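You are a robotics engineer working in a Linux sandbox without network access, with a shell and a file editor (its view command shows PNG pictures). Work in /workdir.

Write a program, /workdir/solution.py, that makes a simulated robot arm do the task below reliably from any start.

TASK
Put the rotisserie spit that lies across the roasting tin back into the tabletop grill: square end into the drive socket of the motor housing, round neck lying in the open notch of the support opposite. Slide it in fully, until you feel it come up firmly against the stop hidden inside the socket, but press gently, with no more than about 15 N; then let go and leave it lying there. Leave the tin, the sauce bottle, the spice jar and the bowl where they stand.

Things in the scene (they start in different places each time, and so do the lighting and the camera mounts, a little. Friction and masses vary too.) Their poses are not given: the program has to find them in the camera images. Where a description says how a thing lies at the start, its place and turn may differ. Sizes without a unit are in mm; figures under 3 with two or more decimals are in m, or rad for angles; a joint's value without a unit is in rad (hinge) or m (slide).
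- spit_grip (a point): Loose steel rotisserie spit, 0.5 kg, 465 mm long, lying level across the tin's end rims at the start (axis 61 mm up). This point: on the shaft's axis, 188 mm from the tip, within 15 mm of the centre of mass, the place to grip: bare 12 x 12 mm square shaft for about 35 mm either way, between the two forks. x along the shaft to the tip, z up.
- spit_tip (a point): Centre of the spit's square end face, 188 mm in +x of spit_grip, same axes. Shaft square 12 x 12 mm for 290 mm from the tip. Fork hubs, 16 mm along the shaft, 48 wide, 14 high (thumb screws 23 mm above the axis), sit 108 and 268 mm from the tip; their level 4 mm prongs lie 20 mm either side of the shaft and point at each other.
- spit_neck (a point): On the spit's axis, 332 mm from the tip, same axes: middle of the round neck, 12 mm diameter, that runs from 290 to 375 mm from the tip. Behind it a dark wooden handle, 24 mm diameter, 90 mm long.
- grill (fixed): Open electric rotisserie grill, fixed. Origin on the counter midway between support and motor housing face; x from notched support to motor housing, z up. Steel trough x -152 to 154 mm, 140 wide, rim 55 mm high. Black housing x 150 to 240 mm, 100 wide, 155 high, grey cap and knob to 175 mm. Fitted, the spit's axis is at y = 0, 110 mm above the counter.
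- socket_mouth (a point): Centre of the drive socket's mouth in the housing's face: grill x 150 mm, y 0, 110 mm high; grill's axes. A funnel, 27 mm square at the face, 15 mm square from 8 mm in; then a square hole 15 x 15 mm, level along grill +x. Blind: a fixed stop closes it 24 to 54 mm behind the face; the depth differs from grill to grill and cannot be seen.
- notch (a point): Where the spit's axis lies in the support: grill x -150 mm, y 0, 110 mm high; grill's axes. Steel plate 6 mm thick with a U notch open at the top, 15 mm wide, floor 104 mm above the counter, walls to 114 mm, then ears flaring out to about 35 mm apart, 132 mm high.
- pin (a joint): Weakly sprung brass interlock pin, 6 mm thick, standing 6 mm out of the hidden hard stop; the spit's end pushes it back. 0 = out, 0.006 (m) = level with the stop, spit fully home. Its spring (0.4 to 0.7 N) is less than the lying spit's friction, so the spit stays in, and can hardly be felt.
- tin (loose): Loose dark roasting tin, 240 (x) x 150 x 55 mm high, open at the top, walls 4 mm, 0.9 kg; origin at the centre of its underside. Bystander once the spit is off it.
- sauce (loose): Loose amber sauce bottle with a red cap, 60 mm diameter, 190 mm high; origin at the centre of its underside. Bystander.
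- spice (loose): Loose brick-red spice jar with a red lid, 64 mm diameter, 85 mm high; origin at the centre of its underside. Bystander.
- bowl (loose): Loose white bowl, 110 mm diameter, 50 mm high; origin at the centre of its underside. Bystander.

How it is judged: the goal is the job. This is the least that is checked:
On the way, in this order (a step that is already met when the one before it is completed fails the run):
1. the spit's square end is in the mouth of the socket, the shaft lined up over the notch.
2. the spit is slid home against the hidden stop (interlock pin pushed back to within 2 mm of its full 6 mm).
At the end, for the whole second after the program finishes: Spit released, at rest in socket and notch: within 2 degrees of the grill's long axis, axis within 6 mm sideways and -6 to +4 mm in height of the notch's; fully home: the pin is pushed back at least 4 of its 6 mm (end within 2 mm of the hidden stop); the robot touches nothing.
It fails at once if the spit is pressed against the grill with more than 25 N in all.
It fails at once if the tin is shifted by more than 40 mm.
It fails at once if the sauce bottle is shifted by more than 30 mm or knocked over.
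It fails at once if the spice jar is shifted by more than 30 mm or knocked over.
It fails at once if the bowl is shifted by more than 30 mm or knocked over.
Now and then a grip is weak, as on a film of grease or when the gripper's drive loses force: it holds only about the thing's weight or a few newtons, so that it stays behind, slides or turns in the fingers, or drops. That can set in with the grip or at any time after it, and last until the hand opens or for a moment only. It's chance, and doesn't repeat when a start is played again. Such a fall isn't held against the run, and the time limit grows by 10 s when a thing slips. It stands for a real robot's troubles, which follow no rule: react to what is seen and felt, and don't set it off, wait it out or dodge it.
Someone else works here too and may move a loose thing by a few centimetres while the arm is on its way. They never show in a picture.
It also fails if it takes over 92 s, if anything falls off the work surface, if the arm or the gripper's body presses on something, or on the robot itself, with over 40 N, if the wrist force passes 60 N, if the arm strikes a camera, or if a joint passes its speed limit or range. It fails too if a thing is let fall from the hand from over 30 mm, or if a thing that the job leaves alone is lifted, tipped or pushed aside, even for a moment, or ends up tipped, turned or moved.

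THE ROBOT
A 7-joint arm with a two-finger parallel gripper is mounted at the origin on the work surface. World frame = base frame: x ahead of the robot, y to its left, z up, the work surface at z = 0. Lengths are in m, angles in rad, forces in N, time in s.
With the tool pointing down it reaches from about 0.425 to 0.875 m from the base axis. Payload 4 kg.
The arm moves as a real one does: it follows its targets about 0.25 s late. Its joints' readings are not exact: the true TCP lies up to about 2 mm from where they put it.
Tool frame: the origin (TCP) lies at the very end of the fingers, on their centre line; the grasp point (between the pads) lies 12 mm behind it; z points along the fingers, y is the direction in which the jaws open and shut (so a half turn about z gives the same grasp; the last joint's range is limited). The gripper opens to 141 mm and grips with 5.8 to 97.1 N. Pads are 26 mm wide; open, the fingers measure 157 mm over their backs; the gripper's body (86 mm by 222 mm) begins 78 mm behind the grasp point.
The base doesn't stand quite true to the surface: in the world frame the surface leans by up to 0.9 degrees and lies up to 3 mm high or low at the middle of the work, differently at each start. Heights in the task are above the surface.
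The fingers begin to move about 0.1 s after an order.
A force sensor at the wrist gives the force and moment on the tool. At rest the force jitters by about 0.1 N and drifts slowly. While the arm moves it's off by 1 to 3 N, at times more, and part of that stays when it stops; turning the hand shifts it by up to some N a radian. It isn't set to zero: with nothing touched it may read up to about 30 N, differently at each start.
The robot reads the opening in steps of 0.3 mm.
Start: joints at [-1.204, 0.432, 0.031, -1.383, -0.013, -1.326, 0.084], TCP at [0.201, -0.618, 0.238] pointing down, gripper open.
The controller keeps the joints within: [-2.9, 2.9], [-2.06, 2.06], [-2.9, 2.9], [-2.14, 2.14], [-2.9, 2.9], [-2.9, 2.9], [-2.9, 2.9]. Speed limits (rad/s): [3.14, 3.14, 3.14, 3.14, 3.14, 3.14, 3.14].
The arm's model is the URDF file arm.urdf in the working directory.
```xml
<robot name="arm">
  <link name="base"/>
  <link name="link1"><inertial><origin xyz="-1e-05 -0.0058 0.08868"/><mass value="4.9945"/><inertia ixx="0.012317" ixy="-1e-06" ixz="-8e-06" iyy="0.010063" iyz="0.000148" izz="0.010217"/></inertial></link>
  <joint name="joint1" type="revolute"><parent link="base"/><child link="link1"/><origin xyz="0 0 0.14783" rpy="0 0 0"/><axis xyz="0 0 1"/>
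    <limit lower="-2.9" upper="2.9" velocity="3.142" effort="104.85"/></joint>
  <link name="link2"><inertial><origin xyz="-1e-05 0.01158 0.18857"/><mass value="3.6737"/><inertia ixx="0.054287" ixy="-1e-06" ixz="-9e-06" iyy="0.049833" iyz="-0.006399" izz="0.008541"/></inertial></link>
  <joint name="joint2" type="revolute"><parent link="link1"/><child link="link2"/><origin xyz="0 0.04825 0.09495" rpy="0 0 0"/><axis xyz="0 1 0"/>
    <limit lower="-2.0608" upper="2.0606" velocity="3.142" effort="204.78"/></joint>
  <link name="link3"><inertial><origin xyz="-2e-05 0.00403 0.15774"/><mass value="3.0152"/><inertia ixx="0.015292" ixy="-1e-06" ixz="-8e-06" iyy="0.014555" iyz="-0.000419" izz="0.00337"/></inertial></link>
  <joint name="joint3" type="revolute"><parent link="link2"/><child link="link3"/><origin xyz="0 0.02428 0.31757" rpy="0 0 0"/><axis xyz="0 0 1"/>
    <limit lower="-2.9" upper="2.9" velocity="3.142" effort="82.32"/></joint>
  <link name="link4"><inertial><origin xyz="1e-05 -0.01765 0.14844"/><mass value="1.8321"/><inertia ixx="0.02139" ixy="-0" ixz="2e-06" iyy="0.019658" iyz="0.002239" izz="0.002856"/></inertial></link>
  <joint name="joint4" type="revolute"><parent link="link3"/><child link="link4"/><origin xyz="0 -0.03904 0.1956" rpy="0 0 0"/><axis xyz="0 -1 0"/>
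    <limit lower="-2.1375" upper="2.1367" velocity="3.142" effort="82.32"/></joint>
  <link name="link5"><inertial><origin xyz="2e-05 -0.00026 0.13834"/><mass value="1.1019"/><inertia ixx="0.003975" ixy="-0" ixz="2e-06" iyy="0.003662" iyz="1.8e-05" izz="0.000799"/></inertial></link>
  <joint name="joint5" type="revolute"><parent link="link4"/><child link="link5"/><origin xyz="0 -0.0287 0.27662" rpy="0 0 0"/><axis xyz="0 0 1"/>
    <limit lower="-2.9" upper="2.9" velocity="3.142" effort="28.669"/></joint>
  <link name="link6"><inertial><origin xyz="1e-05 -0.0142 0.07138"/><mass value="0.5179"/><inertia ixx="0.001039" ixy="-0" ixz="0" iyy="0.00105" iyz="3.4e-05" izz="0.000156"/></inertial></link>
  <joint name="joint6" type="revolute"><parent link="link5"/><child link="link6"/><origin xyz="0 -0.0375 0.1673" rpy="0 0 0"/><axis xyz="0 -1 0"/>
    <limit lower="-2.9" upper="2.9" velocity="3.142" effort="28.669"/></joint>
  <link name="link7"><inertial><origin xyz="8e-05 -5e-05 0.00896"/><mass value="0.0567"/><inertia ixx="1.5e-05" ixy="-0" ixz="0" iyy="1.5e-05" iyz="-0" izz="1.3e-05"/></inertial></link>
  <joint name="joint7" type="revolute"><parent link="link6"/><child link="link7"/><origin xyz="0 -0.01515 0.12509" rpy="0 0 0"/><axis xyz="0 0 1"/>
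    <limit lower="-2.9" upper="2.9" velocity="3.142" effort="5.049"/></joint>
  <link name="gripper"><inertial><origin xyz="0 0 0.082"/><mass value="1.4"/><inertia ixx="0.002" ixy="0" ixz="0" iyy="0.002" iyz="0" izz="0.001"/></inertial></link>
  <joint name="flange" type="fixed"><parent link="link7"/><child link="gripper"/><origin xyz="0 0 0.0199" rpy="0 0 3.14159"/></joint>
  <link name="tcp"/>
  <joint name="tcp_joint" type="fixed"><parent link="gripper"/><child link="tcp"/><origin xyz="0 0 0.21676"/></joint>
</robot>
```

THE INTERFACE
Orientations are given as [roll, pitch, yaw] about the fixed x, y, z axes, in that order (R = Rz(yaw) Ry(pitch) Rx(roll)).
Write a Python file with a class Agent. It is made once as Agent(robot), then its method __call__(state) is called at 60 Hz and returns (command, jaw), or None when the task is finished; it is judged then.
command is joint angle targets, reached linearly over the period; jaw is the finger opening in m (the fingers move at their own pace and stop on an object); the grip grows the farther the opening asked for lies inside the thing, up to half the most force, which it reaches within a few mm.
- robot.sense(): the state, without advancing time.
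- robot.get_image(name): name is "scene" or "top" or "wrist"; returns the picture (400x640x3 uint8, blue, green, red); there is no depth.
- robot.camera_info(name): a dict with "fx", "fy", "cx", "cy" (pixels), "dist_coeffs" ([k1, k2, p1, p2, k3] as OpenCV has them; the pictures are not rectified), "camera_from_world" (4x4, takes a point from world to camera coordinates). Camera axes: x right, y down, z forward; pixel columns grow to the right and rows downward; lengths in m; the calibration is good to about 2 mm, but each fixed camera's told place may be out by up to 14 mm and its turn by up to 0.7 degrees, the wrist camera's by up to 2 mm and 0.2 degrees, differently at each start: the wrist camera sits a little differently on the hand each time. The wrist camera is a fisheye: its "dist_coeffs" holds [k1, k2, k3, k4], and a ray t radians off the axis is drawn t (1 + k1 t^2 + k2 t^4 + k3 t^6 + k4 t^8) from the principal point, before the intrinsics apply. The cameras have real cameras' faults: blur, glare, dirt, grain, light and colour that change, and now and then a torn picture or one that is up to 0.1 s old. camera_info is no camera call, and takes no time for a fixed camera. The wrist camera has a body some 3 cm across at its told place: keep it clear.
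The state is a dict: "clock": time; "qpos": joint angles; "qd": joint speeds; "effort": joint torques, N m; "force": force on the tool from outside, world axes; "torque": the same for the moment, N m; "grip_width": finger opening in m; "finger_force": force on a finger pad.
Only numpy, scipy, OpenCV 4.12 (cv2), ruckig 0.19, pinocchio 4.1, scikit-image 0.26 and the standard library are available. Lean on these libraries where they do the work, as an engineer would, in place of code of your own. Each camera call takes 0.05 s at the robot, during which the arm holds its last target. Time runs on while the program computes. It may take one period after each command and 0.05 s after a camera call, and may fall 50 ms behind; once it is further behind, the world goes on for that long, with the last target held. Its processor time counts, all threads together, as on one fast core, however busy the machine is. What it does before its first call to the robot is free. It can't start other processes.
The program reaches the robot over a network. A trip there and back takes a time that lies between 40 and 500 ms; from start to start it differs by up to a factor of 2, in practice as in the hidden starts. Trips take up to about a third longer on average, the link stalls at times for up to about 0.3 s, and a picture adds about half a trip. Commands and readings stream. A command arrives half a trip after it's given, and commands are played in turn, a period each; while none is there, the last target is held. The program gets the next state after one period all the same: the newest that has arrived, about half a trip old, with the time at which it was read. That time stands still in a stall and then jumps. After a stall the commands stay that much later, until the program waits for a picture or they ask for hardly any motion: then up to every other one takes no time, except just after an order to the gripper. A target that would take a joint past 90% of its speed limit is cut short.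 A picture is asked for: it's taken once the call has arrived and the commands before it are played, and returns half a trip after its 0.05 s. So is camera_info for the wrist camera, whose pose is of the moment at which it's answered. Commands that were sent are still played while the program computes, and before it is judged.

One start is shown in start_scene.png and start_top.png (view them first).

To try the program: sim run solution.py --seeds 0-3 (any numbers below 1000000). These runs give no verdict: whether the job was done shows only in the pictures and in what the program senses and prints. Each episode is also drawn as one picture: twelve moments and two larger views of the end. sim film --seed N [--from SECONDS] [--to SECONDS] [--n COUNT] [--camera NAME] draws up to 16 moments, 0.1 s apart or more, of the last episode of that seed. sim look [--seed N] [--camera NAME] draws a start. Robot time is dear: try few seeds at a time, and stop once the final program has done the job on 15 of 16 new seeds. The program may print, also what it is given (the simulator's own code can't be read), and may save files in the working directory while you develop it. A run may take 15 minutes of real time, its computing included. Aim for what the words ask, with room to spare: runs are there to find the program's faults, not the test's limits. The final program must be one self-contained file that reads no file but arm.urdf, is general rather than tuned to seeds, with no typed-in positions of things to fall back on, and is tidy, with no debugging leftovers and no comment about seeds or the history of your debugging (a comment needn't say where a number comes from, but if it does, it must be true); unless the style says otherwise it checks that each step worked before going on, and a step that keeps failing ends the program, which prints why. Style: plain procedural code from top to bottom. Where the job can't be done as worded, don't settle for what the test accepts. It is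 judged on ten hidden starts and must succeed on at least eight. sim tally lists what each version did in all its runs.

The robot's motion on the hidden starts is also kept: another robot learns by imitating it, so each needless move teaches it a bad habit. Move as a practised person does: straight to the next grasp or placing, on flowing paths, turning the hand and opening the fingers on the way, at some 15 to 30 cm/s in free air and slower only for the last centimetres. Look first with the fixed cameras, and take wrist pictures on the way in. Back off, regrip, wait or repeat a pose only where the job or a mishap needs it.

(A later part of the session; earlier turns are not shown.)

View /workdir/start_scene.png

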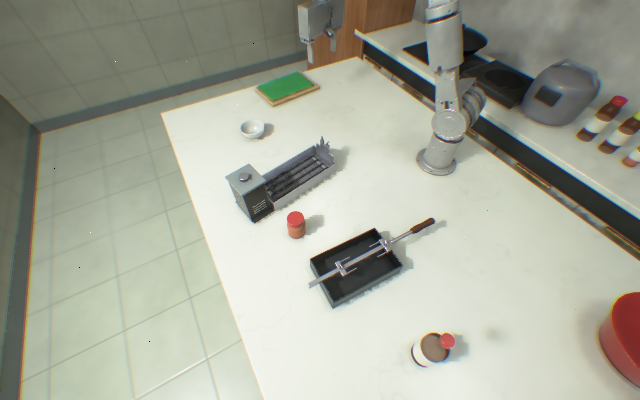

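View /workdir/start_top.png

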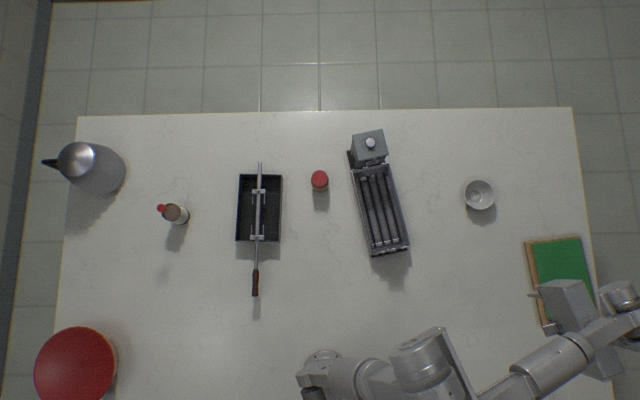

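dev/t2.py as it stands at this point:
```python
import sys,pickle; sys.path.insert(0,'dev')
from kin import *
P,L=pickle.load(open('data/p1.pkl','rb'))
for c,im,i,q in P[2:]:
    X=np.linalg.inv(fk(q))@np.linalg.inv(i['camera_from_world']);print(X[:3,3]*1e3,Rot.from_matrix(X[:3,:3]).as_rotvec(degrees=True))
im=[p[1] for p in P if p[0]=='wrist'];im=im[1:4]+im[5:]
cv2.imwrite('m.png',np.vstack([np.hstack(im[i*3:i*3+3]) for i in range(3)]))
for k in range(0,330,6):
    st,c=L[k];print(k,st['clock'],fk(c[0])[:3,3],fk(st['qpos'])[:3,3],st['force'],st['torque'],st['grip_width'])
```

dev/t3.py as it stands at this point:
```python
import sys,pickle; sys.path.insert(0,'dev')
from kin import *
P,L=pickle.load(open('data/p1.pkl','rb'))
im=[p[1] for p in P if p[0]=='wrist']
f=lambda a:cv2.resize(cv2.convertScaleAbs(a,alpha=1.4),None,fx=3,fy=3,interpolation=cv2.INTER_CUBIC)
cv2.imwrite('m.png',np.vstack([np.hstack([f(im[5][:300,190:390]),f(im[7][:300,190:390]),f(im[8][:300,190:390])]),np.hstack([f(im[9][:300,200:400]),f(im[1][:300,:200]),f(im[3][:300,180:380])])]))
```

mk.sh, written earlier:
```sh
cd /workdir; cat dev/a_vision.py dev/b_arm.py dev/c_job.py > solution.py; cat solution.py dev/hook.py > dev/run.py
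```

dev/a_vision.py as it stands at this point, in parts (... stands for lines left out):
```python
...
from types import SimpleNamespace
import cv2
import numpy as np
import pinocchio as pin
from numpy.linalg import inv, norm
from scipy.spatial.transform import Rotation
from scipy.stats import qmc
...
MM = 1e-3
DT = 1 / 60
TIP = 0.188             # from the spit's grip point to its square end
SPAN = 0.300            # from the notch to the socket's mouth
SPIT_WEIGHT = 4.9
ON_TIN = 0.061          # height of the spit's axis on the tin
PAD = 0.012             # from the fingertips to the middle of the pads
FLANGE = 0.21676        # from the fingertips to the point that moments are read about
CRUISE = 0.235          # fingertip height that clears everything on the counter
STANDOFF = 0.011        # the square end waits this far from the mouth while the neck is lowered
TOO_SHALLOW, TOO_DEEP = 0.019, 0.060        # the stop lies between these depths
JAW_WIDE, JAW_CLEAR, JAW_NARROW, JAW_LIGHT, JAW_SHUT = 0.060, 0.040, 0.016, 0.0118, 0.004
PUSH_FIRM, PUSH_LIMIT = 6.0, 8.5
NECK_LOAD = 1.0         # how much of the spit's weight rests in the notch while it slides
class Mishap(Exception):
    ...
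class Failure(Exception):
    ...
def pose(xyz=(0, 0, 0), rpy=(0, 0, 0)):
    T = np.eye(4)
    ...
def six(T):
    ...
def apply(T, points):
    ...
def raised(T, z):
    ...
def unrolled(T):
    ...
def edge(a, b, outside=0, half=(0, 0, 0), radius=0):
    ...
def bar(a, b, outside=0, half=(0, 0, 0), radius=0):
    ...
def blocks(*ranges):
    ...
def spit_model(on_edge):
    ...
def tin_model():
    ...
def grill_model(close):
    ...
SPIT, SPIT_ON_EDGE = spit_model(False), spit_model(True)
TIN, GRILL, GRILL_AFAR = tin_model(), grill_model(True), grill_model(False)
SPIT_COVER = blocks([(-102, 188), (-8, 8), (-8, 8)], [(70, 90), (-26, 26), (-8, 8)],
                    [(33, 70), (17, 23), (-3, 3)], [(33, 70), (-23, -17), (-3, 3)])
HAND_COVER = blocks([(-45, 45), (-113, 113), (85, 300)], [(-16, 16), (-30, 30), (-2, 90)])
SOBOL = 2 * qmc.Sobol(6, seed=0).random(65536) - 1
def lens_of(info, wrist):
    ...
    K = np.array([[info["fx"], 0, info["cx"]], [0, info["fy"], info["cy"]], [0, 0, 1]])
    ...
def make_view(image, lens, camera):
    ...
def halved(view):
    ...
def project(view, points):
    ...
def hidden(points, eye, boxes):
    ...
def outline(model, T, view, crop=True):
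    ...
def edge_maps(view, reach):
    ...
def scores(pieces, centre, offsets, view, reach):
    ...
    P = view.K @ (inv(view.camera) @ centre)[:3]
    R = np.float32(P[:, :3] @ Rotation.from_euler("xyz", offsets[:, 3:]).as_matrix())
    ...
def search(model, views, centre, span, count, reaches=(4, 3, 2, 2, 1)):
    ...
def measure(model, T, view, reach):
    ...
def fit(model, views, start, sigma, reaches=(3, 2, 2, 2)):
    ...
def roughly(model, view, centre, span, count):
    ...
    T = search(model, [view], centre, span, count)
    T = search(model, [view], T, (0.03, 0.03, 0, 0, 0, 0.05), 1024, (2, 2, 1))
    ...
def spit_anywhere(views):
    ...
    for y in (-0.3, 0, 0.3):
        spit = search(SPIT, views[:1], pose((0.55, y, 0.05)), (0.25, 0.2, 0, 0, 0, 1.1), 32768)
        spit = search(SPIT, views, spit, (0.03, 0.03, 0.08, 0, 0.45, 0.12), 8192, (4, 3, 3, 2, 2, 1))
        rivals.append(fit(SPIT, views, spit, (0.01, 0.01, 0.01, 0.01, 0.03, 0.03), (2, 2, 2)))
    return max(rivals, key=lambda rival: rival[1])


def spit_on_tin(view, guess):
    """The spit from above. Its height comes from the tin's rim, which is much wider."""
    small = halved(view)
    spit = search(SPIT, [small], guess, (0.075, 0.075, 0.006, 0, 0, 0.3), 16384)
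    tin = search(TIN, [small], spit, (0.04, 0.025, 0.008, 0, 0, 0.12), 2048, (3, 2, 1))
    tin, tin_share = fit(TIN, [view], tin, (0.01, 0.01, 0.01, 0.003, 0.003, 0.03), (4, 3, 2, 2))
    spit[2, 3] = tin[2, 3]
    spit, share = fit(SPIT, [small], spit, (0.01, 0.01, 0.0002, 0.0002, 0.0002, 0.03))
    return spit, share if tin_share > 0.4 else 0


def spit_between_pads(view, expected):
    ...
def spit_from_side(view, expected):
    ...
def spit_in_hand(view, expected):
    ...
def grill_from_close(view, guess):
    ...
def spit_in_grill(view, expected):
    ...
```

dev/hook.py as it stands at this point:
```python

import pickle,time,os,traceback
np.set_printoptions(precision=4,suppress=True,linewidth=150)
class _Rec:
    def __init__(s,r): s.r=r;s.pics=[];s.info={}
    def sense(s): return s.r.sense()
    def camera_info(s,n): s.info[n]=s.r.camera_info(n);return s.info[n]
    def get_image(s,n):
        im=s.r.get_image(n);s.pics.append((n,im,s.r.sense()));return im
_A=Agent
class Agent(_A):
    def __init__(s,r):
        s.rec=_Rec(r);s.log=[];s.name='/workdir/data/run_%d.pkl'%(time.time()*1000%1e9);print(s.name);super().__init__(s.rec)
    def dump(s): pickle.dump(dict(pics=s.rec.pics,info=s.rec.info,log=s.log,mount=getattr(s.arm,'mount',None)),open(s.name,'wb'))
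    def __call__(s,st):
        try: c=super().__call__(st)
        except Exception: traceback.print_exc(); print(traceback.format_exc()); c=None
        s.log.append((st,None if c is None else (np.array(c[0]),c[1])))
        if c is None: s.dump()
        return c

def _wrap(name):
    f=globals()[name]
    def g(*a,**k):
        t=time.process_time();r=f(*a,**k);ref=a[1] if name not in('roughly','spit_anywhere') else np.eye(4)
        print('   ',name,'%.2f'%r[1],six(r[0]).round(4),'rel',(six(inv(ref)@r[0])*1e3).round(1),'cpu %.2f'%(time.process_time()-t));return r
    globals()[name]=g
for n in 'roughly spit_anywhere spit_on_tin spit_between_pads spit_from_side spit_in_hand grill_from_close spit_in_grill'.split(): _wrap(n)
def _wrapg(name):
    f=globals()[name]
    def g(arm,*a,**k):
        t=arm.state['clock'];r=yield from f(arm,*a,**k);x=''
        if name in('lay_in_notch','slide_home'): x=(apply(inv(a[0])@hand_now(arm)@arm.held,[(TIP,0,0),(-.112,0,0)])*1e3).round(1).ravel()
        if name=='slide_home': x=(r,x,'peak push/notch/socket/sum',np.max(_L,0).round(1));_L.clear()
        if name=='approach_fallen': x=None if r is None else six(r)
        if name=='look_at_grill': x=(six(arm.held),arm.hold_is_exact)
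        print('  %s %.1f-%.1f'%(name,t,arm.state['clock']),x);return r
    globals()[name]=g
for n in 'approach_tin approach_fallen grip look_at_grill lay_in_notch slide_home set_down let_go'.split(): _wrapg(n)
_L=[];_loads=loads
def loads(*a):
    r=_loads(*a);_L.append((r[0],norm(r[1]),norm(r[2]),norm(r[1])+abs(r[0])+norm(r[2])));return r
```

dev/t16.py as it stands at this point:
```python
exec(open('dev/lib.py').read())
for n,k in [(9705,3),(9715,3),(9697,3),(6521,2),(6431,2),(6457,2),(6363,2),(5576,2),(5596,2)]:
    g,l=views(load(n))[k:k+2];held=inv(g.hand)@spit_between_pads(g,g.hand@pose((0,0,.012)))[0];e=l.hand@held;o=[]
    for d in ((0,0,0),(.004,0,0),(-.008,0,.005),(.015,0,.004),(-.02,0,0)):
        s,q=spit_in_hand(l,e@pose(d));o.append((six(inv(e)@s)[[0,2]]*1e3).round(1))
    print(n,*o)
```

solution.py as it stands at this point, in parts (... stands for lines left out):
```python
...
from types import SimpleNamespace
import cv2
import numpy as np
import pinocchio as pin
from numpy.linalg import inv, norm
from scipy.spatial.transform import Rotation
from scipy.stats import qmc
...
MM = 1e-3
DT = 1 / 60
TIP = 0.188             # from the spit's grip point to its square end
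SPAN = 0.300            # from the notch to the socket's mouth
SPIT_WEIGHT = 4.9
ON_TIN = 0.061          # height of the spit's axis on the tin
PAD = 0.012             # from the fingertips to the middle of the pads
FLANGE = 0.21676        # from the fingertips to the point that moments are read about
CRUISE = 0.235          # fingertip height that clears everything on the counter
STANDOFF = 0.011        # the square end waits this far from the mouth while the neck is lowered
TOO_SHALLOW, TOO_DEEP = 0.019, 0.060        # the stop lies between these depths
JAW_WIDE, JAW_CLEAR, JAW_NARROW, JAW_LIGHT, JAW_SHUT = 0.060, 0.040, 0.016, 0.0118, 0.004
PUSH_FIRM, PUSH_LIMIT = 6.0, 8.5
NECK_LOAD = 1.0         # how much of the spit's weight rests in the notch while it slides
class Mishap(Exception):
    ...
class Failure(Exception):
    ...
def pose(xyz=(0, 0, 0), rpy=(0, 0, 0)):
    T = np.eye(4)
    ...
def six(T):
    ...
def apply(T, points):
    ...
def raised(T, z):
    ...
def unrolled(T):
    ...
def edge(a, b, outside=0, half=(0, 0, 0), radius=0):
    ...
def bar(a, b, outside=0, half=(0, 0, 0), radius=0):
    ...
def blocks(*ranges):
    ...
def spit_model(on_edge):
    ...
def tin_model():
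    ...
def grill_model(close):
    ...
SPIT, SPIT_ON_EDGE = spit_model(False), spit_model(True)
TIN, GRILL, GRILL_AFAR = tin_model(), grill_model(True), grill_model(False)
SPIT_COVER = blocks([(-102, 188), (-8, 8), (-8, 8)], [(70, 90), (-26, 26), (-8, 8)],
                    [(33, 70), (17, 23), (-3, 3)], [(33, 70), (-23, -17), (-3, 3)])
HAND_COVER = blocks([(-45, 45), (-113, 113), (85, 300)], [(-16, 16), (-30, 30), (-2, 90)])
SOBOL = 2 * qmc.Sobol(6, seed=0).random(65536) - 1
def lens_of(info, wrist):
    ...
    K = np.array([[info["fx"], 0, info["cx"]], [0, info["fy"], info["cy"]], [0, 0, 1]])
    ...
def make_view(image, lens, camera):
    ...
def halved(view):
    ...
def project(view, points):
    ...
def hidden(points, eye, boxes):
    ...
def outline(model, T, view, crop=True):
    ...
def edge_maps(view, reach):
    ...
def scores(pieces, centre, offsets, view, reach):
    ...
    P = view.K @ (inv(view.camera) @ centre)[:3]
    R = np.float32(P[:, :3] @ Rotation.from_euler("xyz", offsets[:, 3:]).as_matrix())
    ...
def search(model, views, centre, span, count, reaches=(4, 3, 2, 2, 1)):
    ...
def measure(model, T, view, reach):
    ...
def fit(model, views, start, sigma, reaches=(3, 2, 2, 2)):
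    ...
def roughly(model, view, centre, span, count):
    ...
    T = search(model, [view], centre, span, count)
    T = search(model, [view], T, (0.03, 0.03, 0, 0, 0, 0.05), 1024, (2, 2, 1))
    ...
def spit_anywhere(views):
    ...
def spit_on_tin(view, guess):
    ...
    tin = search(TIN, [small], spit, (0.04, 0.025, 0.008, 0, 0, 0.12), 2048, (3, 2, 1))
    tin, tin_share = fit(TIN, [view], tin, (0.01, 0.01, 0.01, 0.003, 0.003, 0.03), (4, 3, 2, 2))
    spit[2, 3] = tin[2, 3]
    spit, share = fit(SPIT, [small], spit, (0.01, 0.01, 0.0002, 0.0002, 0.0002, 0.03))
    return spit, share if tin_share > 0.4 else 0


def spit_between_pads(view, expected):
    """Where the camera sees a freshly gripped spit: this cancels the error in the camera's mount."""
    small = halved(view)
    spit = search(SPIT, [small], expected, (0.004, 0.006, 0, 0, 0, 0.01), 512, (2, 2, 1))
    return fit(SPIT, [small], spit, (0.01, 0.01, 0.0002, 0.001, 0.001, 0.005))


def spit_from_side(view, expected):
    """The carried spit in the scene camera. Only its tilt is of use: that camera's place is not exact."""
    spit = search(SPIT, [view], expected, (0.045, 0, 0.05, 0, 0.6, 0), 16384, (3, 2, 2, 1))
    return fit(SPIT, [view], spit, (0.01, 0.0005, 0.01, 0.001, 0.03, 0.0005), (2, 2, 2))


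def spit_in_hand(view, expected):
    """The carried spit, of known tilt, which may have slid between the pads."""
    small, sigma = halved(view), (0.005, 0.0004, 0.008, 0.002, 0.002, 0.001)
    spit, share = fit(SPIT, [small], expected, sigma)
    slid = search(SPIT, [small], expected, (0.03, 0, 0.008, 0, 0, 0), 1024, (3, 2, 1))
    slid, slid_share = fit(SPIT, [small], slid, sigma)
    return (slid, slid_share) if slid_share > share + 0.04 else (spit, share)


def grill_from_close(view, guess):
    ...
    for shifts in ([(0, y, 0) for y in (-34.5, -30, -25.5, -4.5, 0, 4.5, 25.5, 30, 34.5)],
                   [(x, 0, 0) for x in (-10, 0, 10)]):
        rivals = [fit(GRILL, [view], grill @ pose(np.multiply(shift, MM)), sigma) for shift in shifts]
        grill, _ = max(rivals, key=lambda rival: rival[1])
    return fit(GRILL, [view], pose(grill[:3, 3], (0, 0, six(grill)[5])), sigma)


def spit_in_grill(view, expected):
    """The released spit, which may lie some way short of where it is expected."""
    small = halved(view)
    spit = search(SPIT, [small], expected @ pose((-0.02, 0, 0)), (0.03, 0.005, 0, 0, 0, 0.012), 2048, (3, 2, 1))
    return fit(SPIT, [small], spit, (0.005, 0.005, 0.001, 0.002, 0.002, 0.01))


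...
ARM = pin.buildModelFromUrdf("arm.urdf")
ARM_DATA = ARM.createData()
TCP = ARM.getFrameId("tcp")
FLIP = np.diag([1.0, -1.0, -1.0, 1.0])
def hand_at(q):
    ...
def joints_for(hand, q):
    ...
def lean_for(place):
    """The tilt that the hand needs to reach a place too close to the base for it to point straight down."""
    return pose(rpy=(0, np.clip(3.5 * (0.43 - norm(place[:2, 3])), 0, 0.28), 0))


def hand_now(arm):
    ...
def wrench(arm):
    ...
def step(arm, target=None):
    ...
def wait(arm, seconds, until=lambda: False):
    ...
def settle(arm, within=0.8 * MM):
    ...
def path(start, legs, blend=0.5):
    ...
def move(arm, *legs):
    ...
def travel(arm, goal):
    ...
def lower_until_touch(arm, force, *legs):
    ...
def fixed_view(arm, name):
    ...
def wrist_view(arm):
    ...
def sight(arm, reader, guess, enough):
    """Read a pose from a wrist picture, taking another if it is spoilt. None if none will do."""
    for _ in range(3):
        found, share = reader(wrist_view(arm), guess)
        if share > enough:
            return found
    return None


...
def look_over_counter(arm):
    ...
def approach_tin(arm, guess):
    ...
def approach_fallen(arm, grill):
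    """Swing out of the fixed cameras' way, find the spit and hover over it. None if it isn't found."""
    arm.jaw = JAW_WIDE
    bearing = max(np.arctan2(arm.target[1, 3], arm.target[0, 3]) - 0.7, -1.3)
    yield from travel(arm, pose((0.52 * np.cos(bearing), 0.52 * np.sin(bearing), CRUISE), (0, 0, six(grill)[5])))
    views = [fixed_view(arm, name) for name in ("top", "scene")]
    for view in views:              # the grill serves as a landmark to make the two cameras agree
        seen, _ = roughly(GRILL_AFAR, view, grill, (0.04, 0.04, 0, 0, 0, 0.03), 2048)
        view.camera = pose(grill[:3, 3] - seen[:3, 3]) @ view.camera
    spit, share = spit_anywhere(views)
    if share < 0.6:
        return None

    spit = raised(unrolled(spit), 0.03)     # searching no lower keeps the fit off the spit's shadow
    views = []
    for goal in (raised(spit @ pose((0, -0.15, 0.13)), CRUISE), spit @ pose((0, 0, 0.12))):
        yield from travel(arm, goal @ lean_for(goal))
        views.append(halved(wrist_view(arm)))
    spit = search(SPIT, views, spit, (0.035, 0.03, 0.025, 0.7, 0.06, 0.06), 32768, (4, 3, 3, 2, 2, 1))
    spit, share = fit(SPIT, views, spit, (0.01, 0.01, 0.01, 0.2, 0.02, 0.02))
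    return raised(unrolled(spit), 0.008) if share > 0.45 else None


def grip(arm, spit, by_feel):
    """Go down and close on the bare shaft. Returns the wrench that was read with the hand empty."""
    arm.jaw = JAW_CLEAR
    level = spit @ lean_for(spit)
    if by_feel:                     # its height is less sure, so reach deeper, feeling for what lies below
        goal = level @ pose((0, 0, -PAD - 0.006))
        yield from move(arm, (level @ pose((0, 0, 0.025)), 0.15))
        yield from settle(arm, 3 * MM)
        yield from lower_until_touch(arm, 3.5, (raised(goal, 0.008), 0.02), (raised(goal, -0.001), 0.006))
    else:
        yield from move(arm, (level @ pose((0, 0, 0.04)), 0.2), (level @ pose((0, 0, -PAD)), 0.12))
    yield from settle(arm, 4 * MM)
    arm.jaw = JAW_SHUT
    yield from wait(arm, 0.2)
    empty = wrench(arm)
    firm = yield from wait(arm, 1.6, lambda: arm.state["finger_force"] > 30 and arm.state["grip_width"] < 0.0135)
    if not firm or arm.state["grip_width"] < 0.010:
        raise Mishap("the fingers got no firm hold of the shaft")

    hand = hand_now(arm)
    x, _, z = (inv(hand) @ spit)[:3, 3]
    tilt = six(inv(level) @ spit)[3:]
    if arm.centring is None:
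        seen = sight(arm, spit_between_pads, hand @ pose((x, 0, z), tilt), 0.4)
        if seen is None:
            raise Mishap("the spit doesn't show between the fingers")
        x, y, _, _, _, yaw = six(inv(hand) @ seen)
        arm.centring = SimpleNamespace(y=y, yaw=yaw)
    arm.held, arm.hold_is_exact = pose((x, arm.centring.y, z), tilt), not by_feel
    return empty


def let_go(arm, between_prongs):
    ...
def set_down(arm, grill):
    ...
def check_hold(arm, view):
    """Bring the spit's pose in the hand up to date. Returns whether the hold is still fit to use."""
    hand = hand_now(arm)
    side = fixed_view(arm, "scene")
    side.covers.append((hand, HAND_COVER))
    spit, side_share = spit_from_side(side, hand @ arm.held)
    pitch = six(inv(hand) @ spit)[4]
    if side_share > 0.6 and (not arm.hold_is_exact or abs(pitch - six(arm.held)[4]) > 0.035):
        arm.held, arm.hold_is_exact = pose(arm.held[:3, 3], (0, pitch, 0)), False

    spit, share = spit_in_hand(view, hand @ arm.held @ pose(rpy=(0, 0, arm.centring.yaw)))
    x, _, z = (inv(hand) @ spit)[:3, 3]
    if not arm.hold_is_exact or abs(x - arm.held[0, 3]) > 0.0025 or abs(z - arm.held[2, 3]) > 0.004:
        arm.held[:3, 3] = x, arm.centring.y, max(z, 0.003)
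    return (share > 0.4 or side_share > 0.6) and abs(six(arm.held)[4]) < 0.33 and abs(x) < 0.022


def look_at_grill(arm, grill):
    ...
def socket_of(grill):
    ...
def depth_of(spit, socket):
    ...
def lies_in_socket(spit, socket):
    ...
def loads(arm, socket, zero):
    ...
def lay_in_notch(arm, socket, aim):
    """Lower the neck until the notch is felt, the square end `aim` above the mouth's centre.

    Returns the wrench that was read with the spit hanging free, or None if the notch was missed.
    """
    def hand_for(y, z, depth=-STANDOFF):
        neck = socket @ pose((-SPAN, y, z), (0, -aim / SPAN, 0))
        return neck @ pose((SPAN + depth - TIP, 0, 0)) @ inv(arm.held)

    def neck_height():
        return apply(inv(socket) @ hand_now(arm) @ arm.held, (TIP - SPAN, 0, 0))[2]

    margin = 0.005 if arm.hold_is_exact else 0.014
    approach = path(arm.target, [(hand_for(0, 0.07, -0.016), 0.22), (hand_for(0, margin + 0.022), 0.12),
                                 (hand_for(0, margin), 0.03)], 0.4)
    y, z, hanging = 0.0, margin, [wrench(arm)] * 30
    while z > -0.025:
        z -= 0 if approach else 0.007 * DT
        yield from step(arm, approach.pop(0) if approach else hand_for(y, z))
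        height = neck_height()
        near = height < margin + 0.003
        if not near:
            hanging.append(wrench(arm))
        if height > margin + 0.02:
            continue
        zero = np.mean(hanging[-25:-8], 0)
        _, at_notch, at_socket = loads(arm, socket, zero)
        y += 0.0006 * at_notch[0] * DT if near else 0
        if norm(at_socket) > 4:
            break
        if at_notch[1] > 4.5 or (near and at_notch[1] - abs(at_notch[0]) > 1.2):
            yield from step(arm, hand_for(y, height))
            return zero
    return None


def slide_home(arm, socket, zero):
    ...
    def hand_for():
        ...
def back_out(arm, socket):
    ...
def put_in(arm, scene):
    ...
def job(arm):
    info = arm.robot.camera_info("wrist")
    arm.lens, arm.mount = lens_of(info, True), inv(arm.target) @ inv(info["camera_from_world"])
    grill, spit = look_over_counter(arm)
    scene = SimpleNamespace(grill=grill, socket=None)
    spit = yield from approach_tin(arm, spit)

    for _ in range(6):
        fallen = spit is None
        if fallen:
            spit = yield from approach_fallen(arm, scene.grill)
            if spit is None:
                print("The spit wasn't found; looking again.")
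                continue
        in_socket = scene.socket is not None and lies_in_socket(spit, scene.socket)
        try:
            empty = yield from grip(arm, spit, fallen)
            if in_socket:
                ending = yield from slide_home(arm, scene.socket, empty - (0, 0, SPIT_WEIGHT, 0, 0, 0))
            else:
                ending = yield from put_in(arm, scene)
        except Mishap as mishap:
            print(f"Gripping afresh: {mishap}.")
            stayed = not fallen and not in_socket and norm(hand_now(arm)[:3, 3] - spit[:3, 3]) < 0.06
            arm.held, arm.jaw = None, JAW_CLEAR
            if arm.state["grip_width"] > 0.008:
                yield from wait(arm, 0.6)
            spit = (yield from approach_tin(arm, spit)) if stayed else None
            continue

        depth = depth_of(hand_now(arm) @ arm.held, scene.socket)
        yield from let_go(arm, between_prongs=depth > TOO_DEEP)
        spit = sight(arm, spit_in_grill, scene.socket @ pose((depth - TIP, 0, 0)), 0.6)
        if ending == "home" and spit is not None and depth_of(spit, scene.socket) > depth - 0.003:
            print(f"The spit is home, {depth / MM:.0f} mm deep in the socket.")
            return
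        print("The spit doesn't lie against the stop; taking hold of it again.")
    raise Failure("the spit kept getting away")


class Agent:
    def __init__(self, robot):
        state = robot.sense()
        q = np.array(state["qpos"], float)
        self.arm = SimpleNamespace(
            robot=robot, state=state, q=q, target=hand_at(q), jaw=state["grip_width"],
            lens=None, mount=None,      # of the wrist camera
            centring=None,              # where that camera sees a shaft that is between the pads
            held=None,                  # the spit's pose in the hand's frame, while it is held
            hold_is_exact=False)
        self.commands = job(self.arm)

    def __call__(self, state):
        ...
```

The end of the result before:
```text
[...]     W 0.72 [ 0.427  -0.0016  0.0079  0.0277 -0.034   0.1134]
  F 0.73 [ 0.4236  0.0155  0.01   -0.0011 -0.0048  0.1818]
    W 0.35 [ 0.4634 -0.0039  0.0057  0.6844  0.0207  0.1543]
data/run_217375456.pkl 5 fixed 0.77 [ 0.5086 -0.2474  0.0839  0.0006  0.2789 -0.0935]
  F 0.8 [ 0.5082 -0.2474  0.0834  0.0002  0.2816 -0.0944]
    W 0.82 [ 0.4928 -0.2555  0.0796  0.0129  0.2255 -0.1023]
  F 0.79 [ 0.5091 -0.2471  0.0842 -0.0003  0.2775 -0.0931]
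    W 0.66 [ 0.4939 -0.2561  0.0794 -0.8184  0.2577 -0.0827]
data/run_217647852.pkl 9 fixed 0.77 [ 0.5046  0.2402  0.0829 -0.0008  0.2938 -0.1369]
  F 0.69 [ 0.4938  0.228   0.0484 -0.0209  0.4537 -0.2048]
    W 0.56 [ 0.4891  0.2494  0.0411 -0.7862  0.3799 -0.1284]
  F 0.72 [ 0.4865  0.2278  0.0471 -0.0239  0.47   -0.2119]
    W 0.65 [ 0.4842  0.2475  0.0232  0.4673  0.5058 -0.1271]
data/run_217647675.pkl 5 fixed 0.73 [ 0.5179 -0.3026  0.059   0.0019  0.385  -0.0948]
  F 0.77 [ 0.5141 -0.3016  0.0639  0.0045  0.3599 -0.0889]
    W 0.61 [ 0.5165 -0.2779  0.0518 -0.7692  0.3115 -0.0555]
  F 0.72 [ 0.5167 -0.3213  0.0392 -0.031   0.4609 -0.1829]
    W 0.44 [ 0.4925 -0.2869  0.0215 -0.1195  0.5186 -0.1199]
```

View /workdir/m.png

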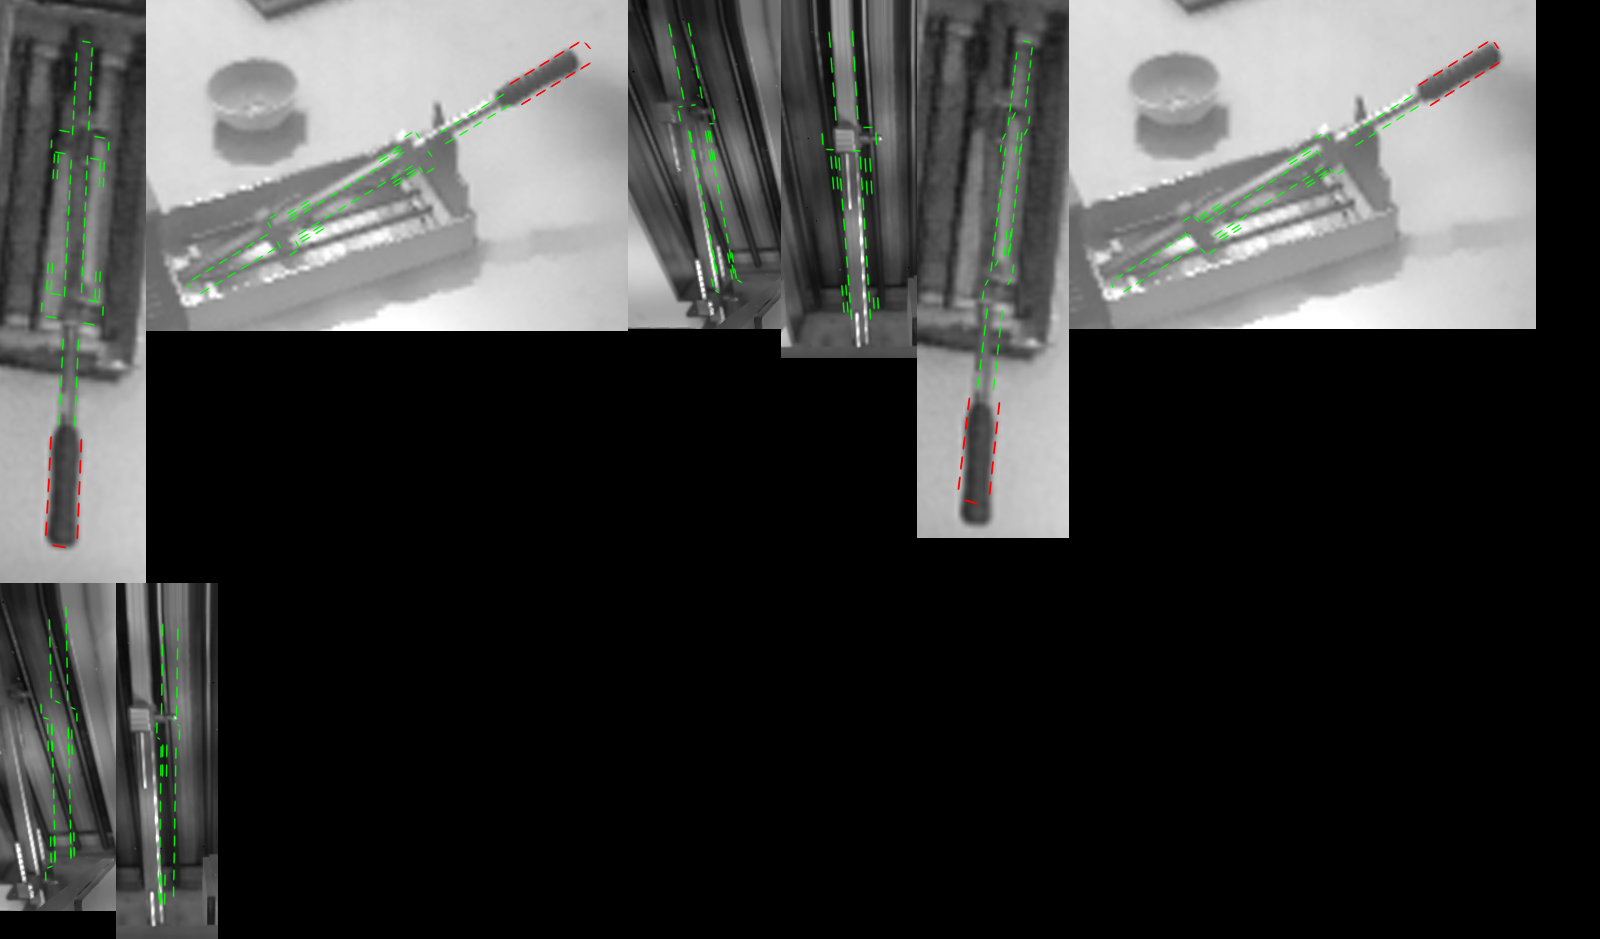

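```bash
cd /workdir && python3 - <<'E'
a=open('dev/a_vision.py').read()
a=a.replace('''def spit_on_tin(view, guess):''','''def resting(spit, grill):
    """A rough pose swung about the handle, which shows best, until the square end is above ground."""
    x, y, z = apply(inv(grill) @ spit, (TIP, 0, 0))
    floor = 0.035 if abs(x) < 0.16 and abs(y) < 0.07 else 0.005
    handle = pose((-0.23, 0, 0))
    return spit @ handle @ pose(rpy=(0, min(0, z - floor) / (TIP + 0.23), 0)) @ inv(handle)


def spit_fallen(views, guess):
    """A spit lying at any roll, from two wrist views. Returns its pose, the share found and its model."""
    rivals = []
    for model in (SPIT, SPIT_ON_EDGE):
        spit = search(model, views, guess, (0.035, 0.03, 0.025, 0.7, 0.06, 0.06), 32768, (4, 3, 3, 2, 2, 1))
        rivals.append((*fit(model, views, spit, (0.01, 0.01, 0.01, 0.2, 0.02, 0.02)), model))
    return max(rivals, key=lambda rival: rival[1])


def spit_on_tin(view, guess):''')
open('dev/a_vision.py','w').write(a)
t=open('/tmp/t2.py').read()
t=t[:t.index("            for M in")]+'''            sp=raised(resting(unrolled(sp),g),.03);print('  rest',six(sp))
            for M in (SPIT,SPIT_ON_EDGE):
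                s=search(M,W,sp,(0.035,0.03,0.025,0.7,0.06,0.06),32768,(4,3,3,2,2,1))
                s,sh=fit(M,W,s,(0.01,0.01,0.01,0.2,0.02,0.02));print('    W',round(sh,2),six(s))
                if '7675' in f or '2318' in f: out+=[draw(v,[(M,s)],1) for v in V[i+2:i+4]]
tile(out,1600)
'''
open('/tmp/t2.py','w').write(t)
E
sh dev/mk.sh; python3 /tmp/t2.py
```

View /workdir/m.png

```text
data/run_217252318.pkl 3 fixed 0.83 [ 0.5209 -0.0774 -0.001   0.001   0.0609 -0.1706]
  rest [ 0.5213 -0.0775  0.03    0.      0.0186 -0.1706]
    W 0.67 [ 0.5181 -0.0659  0.0118 -0.38    0.0075 -0.1639]
    W 0.7 [ 0.526  -0.06    0.0053 -0.8698 -0.0034 -0.1606]
data/run_217252320.pkl 5 fixed 0.84 [ 0.5307 -0.1735  0.0818 -0.0021  0.3017  0.1052]
  rest [ 0.5321 -0.1734  0.0866  0.      0.2799  0.1052]
    W 0.76 [ 0.5187 -0.178   0.0778  0.038   0.2771  0.1159]
    W 0.72 [ 0.5174 -0.1756  0.0727  0.5646  0.315   0.1156]
data/run_217375498.pkl 3 fixed 0.88 [ 0.5037 -0.2488  0.0653 -0.0012 -0.0032  0.1594]
  rest [ 0.5037 -0.2488  0.0653  0.     -0.0032  0.1594]
    W 0.9 [ 0.5078 -0.2509  0.0655  0.2143  0.024   0.1613]
    W 0.54 [ 0.5083 -0.2494  0.058  -0.8339  0.0326  0.1691]
data/run_217375467.pkl 3 fixed 0.7 [ 0.4733  0.1327 -0.0085 -0.0001  0.0479 -0.5409]
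  rest [ 0.4736  0.1326  0.03    0.     -0.0061 -0.5409]
    W 0.5 [ 0.4767  0.131   0.0028  0.6714 -0.0068 -0.5513]
    W 0.58 [ 0.4778  0.1362  0.0172  0.6982  0.039  -0.5367]
data/run_217375458.pkl 5 fixed 0.78 [ 0.4261  0.0086  0.0083 -0.0013  0.0118  0.1523]
  rest [0.4261 0.0086 0.03   0.     0.0118 0.1523]
    W 0.71 [ 0.4272 -0.0031  0.0098  0.0297 -0.0311  0.1185]
    W 0.38 [ 0.4659 -0.0044  0.0068  0.6847  0.0773  0.2042]
data/run_217375458.pkl 9 fixed 0.76 [ 0.4264  0.0085  0.0084 -0.0011  0.0096  0.1522]
  rest [ 0.4264  0.0085  0.03   -0.      0.0096  0.1522]
    W 0.65 [ 0.4274 -0.0073  0.0145  0.068   0.0306  0.1666]
    W 0.39 [ 0.4637 -0.0074  0.0094  0.7449  0.0623  0.1949]
data/run_217375456.pkl 5 fixed 0.77 [ 0.5086 -0.2474  0.0839  0.0006  0.2789 -0.0935]
  rest [ 0.5091 -0.2474  0.0855  0.      0.2717 -0.0935]
    W 0.78 [ 0.4927 -0.2553  0.0794 -0.0098  0.2397 -0.0995]
    W 0.63 [ 0.4929 -0.2536  0.0743 -0.7724  0.2136 -0.1033]
data/run_217647852.pkl 9 fixed 0.77 [ 0.5046  0.2402  0.0829 -0.0008  0.2938 -0.1369]
  rest [ 0.5056  0.2401  0.0864  0.      0.2779 -0.1369]
    W 0.82 [ 0.4987  0.2416  0.0798  0.116   0.2896 -0.1455]
    W 0.61 [ 0.4984  0.2434  0.0759 -0.8079  0.2402 -0.1724]
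data/run_217647675.pkl 5 fixed 0.73 [ 0.5179 -0.3026  0.059   0.0019  0.385  -0.0948]
  rest [ 0.5262 -0.3034  0.0833  0.      0.2733 -0.0948]
    W 0.49 [ 0.5219 -0.2872  0.0586  0.8273  0.2168 -0.0545]
    W 0.61 [ 0.5271 -0.2758  0.0734  0.6461  0.2504 -0.086 ]
```

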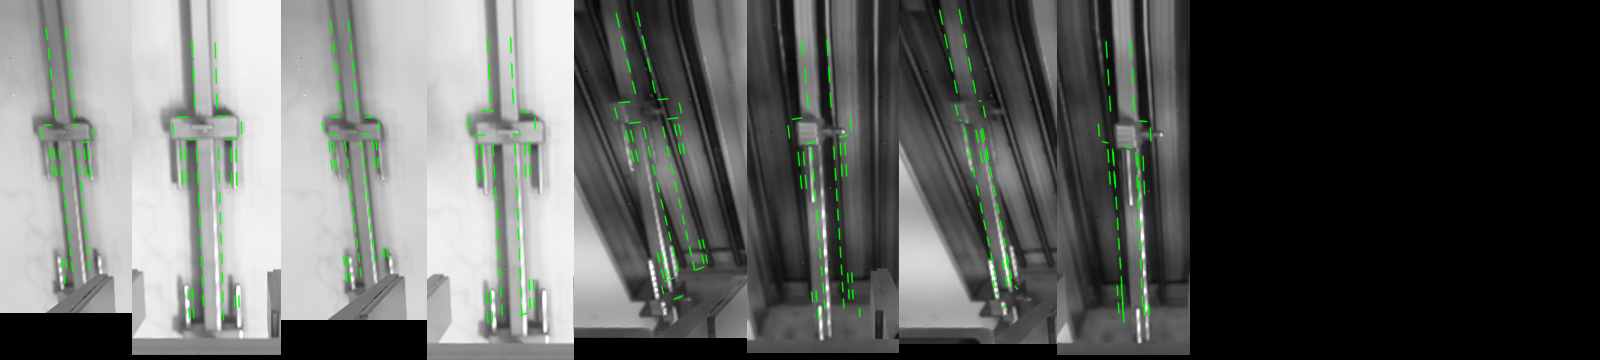

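```bash
cd /workdir && python3 - <<'E'
t=open('/tmp/t2.py').read()
t=t.replace("for M in (SPIT,SPIT_ON_EDGE):","if '7675' in f: sp[1,3]+=.016\n            for M,r in ((SPIT,.6),(SPIT_ON_EDGE,.2)):").replace("0.025,0.7,","0.025,r,").replace("0.01,0.2,0.02","0.01,r/4,0.02")
open('/tmp/t2.py','w').write(t)
E
python3 /tmp/t2.py | grep -v fixed
```

View /workdir/m.png

```text
  rest [ 0.5213 -0.0775  0.03    0.      0.0186 -0.1706]
    W 0.72 [ 0.5186 -0.0647  0.0085 -0.1362  0.0081 -0.1645]
    W 0.72 [ 0.5191 -0.0648  0.0082 -0.1506 -0.0082 -0.1672]
  rest [ 0.5321 -0.1734  0.0866  0.      0.2799  0.1052]
    W 0.82 [ 0.5192 -0.178   0.0784  0.2481  0.3111  0.1189]
    W 0.68 [ 0.5167 -0.1776  0.0707 -0.1342  0.2801  0.112 ]
  rest [ 0.5037 -0.2488  0.0653  0.     -0.0032  0.1594]
    W 0.89 [ 0.5078 -0.2508  0.0653  0.191   0.0297  0.1617]
    W 0.61 [ 0.5085 -0.2502  0.0594 -0.0593 -0.0414  0.152 ]
  rest [ 0.4736  0.1326  0.03    0.     -0.0061 -0.5409]
    W 0.69 [ 0.4722  0.1222  0.0209  0.2398  0.0436 -0.5301]
    W 0.63 [ 0.4776  0.1348 -0.0036  0.2205  0.0451 -0.5356]
  rest [0.4261 0.0086 0.03   0.     0.0118 0.1523]
    W 0.72 [ 0.4269 -0.0018  0.0083  0.0128 -0.031   0.1191]
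    W 0.69 [ 0.4269 -0.0029  0.0099 -0.1907  0.0087  0.1487]
  rest [ 0.4264  0.0085  0.03   -0.      0.0096  0.1522]
    W 0.73 [ 0.4282 -0.0062  0.0134  0.0882 -0.0497  0.0991]
    W 0.68 [ 0.4272 -0.0088  0.0166 -0.1924 -0.0064  0.136 ]
  rest [ 0.5091 -0.2474  0.0855  0.      0.2717 -0.0935]
    W 0.82 [ 0.4928 -0.2554  0.0796  0.0134  0.2248 -0.1023]
    W 0.73 [ 0.4922 -0.2367  0.0673  0.1556  0.3396 -0.078 ]
  rest [ 0.5056  0.2401  0.0864  0.      0.2779 -0.1369]
    W 0.82 [ 0.4983  0.2416  0.0789 -0.0026  0.2756 -0.147 ]
    W 0.72 [ 0.4931  0.2567  0.0568  0.2601  0.3361 -0.1335]
  rest [ 0.5262 -0.3034  0.0833  0.      0.2733 -0.0948]
    W 0.5 [ 0.5282 -0.2681  0.0576  0.4056  0.2599 -0.0824]
    W 0.76 [ 0.5273 -0.2819  0.0803  0.0063  0.2928 -0.0689]
```

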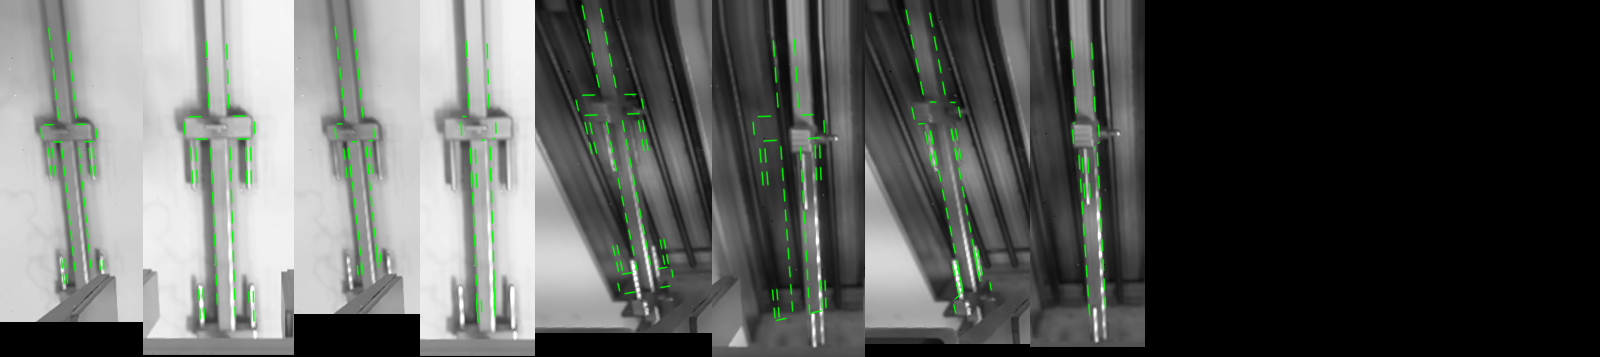

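```bash
cd /workdir && python3 - <<'E'
a=open('dev/a_vision.py').read()
old=a[a.index('def spit_fallen'):a.index('def spit_on_tin')]
a=a.replace(old,'''def spit_fallen(views, guess):
    """A spit lying flat or on edge, from two wrist views. Returns its pose, the share found and its model."""
    rivals = []
    for model, roll in ((SPIT, 0.6), (SPIT_ON_EDGE, 0.2)):
        spit = search(model, views, guess, (0.035, 0.03, 0.025, roll, 0.06, 0.06), 32768, (4, 3, 3, 2, 2, 1))
        rivals.append((*fit(model, views, spit, (0.01, 0.01, 0.01, roll / 4, 0.02, 0.02)), model))
    flat, on_edge = rivals
    return on_edge if on_edge[1] > flat[1] + 0.05 else flat


''')
import re
for n in ('spit_on_tin','spit_between_pads','spit_from_side','spit_in_hand','spit_in_grill'):
    i=a.index('def '+n); j=a.find('\n\n\n',i); j=len(a) if j<0 else j
    a=a[:i]+a[i:j].replace(n+'(view',n+'(model, view').replace('(SPIT,','(model,')+a[j:]
open('dev/a_vision.py','w').write(a)
b=open('dev/b_arm.py').read()
b=b.replace("reader(wrist_view(arm), guess)","reader(arm.model, wrist_view(arm), guess)").replace('"""Read a pose from','"""Read the spit\'s pose from')
b=b.replace("    return pose(rpy=(0, np.clip(3.5 * (0.43 - norm(place[:2, 3])), 0, 0.28), 0))",
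"    nearest = max(0.43, 0.505 - 0.6 * place[2, 3])\n    return pose(rpy=(0, np.clip(3.5 * (nearest - norm(place[:2, 3])), 0, 0.28), 0))")
open('dev/b_arm.py','w').write(b)
c=open('dev/c_job.py').read()
c=c.replace("raised(unrolled(spit), 0.03)     # searching","raised(resting(unrolled(spit), grill), 0.03)     # searching")
old=c[c.index("    spit = search(SPIT, views, spit, (0.035"):c.index("    return raised(unrolled(spit), 0.008)")]
c=c.replace(old,"    spit, share, arm.model = spit_fallen(views, spit)\n")
c=c.replace("spit_from_side(side","spit_from_side(arm.model, side").replace("spit_in_hand(view","spit_in_hand(arm.model, view")
c=c.replace("while z > -0.025:","while z > -0.01 - 2 * margin:")
c=c.replace("            held=None,  ","            model=SPIT,                 # how the spit shows: forks level or on edge\n            held=None,  ")
open('dev/c_job.py','w').write(c)
h=open('dev/hook.py').read()
h=h.replace("ref=a[1] if name not in('roughly','spit_anywhere') else np.eye(4)","ref=a[-1] if name not in('roughly','spit_anywhere') else np.eye(4)").replace("spit_anywhere spit_on_tin","spit_anywhere spit_fallen spit_on_tin")
open('dev/hook.py','w').write(h)
E
sh dev/mk.sh; cat > /tmp/t3.py <<'E'
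exec(open('dev/lib.py').read())
q0=np.array([-1.204,0.432,0.031,-1.383,-0.013,-1.326,0.084])
for z in (0.008,0.03,0.061,0.085,0.12):
    row=[]
    for r in (0.35,0.38,0.40,0.42,0.44,0.46,0.48,0.5,0.52):
        S=pose((r,0,z),(0,0,0.2));G=S@lean_for(S)@pose((0,0,-PAD));q=q0.copy()
        for T in path(hand_at(q0),[(pose((.55,0,.2)),1),(G,1)]): q=joints_for(T,q)
        row.append('%4.0f/%.2f'%(norm(hand_at(q)[:3,3]-G[:3,3])*1e3,six(lean_for(S))[4]))
    print(z,*row)
R=load('7675');V=views(R);v=V[9];out=[]
for M in (SPIT,SPIT_ON_EDGE):
  for z in (.018,.03,.04):
    s,sh=spit_in_hand(M,v,v.hand@pose((0,0,z),(0,-.06,0)));print(z,round(sh,2),six(inv(v.hand)@s))
E
python3 /tmp/t3.py; grep -n "def spit_on_tin" -A60 solution.py | grep -n "SPIT"
```

```text
0.008   39/0.28    0/0.28    0/0.28    0/0.28    0/0.21    0/0.14    0/0.07    0/0.00    0/-0.00
0.03   29/0.28    0/0.28    0/0.28    0/0.23    0/0.16    0/0.09    0/0.02    0/-0.00    0/-0.00
0.061   12/0.28    0/0.28    0/0.24    0/0.17    0/0.10    0/0.03    0/-0.00    0/-0.00    0/-0.00
0.085    0/0.28    0/0.26    0/0.19    0/0.12    0/0.05    0/-0.00    0/-0.00    0/-0.00    0/-0.00
0.12    0/0.28    0/0.19    0/0.12    0/0.05    0/-0.00    0/-0.00    0/-0.00    0/-0.00    0/-0.00
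0.018 0.29 [-0.0021  0.0002  0.0256 -0.     -0.06    0.    ]
0.03 0.34 [-0.0005  0.0001  0.0266 -0.     -0.06    0.    ]
0.04 0.34 [ 0.0008 -0.      0.0405  0.     -0.06    0.    ]
0.018 0.33 [-0.0008  0.0001  0.0197  0.     -0.06    0.    ]
0.03 0.37 [-0.002   0.0001  0.0347 -0.     -0.06    0.    ]
0.04 0.55 [ 0.0052  0.0001  0.0537 -0.0001 -0.0601  0.    ]
```

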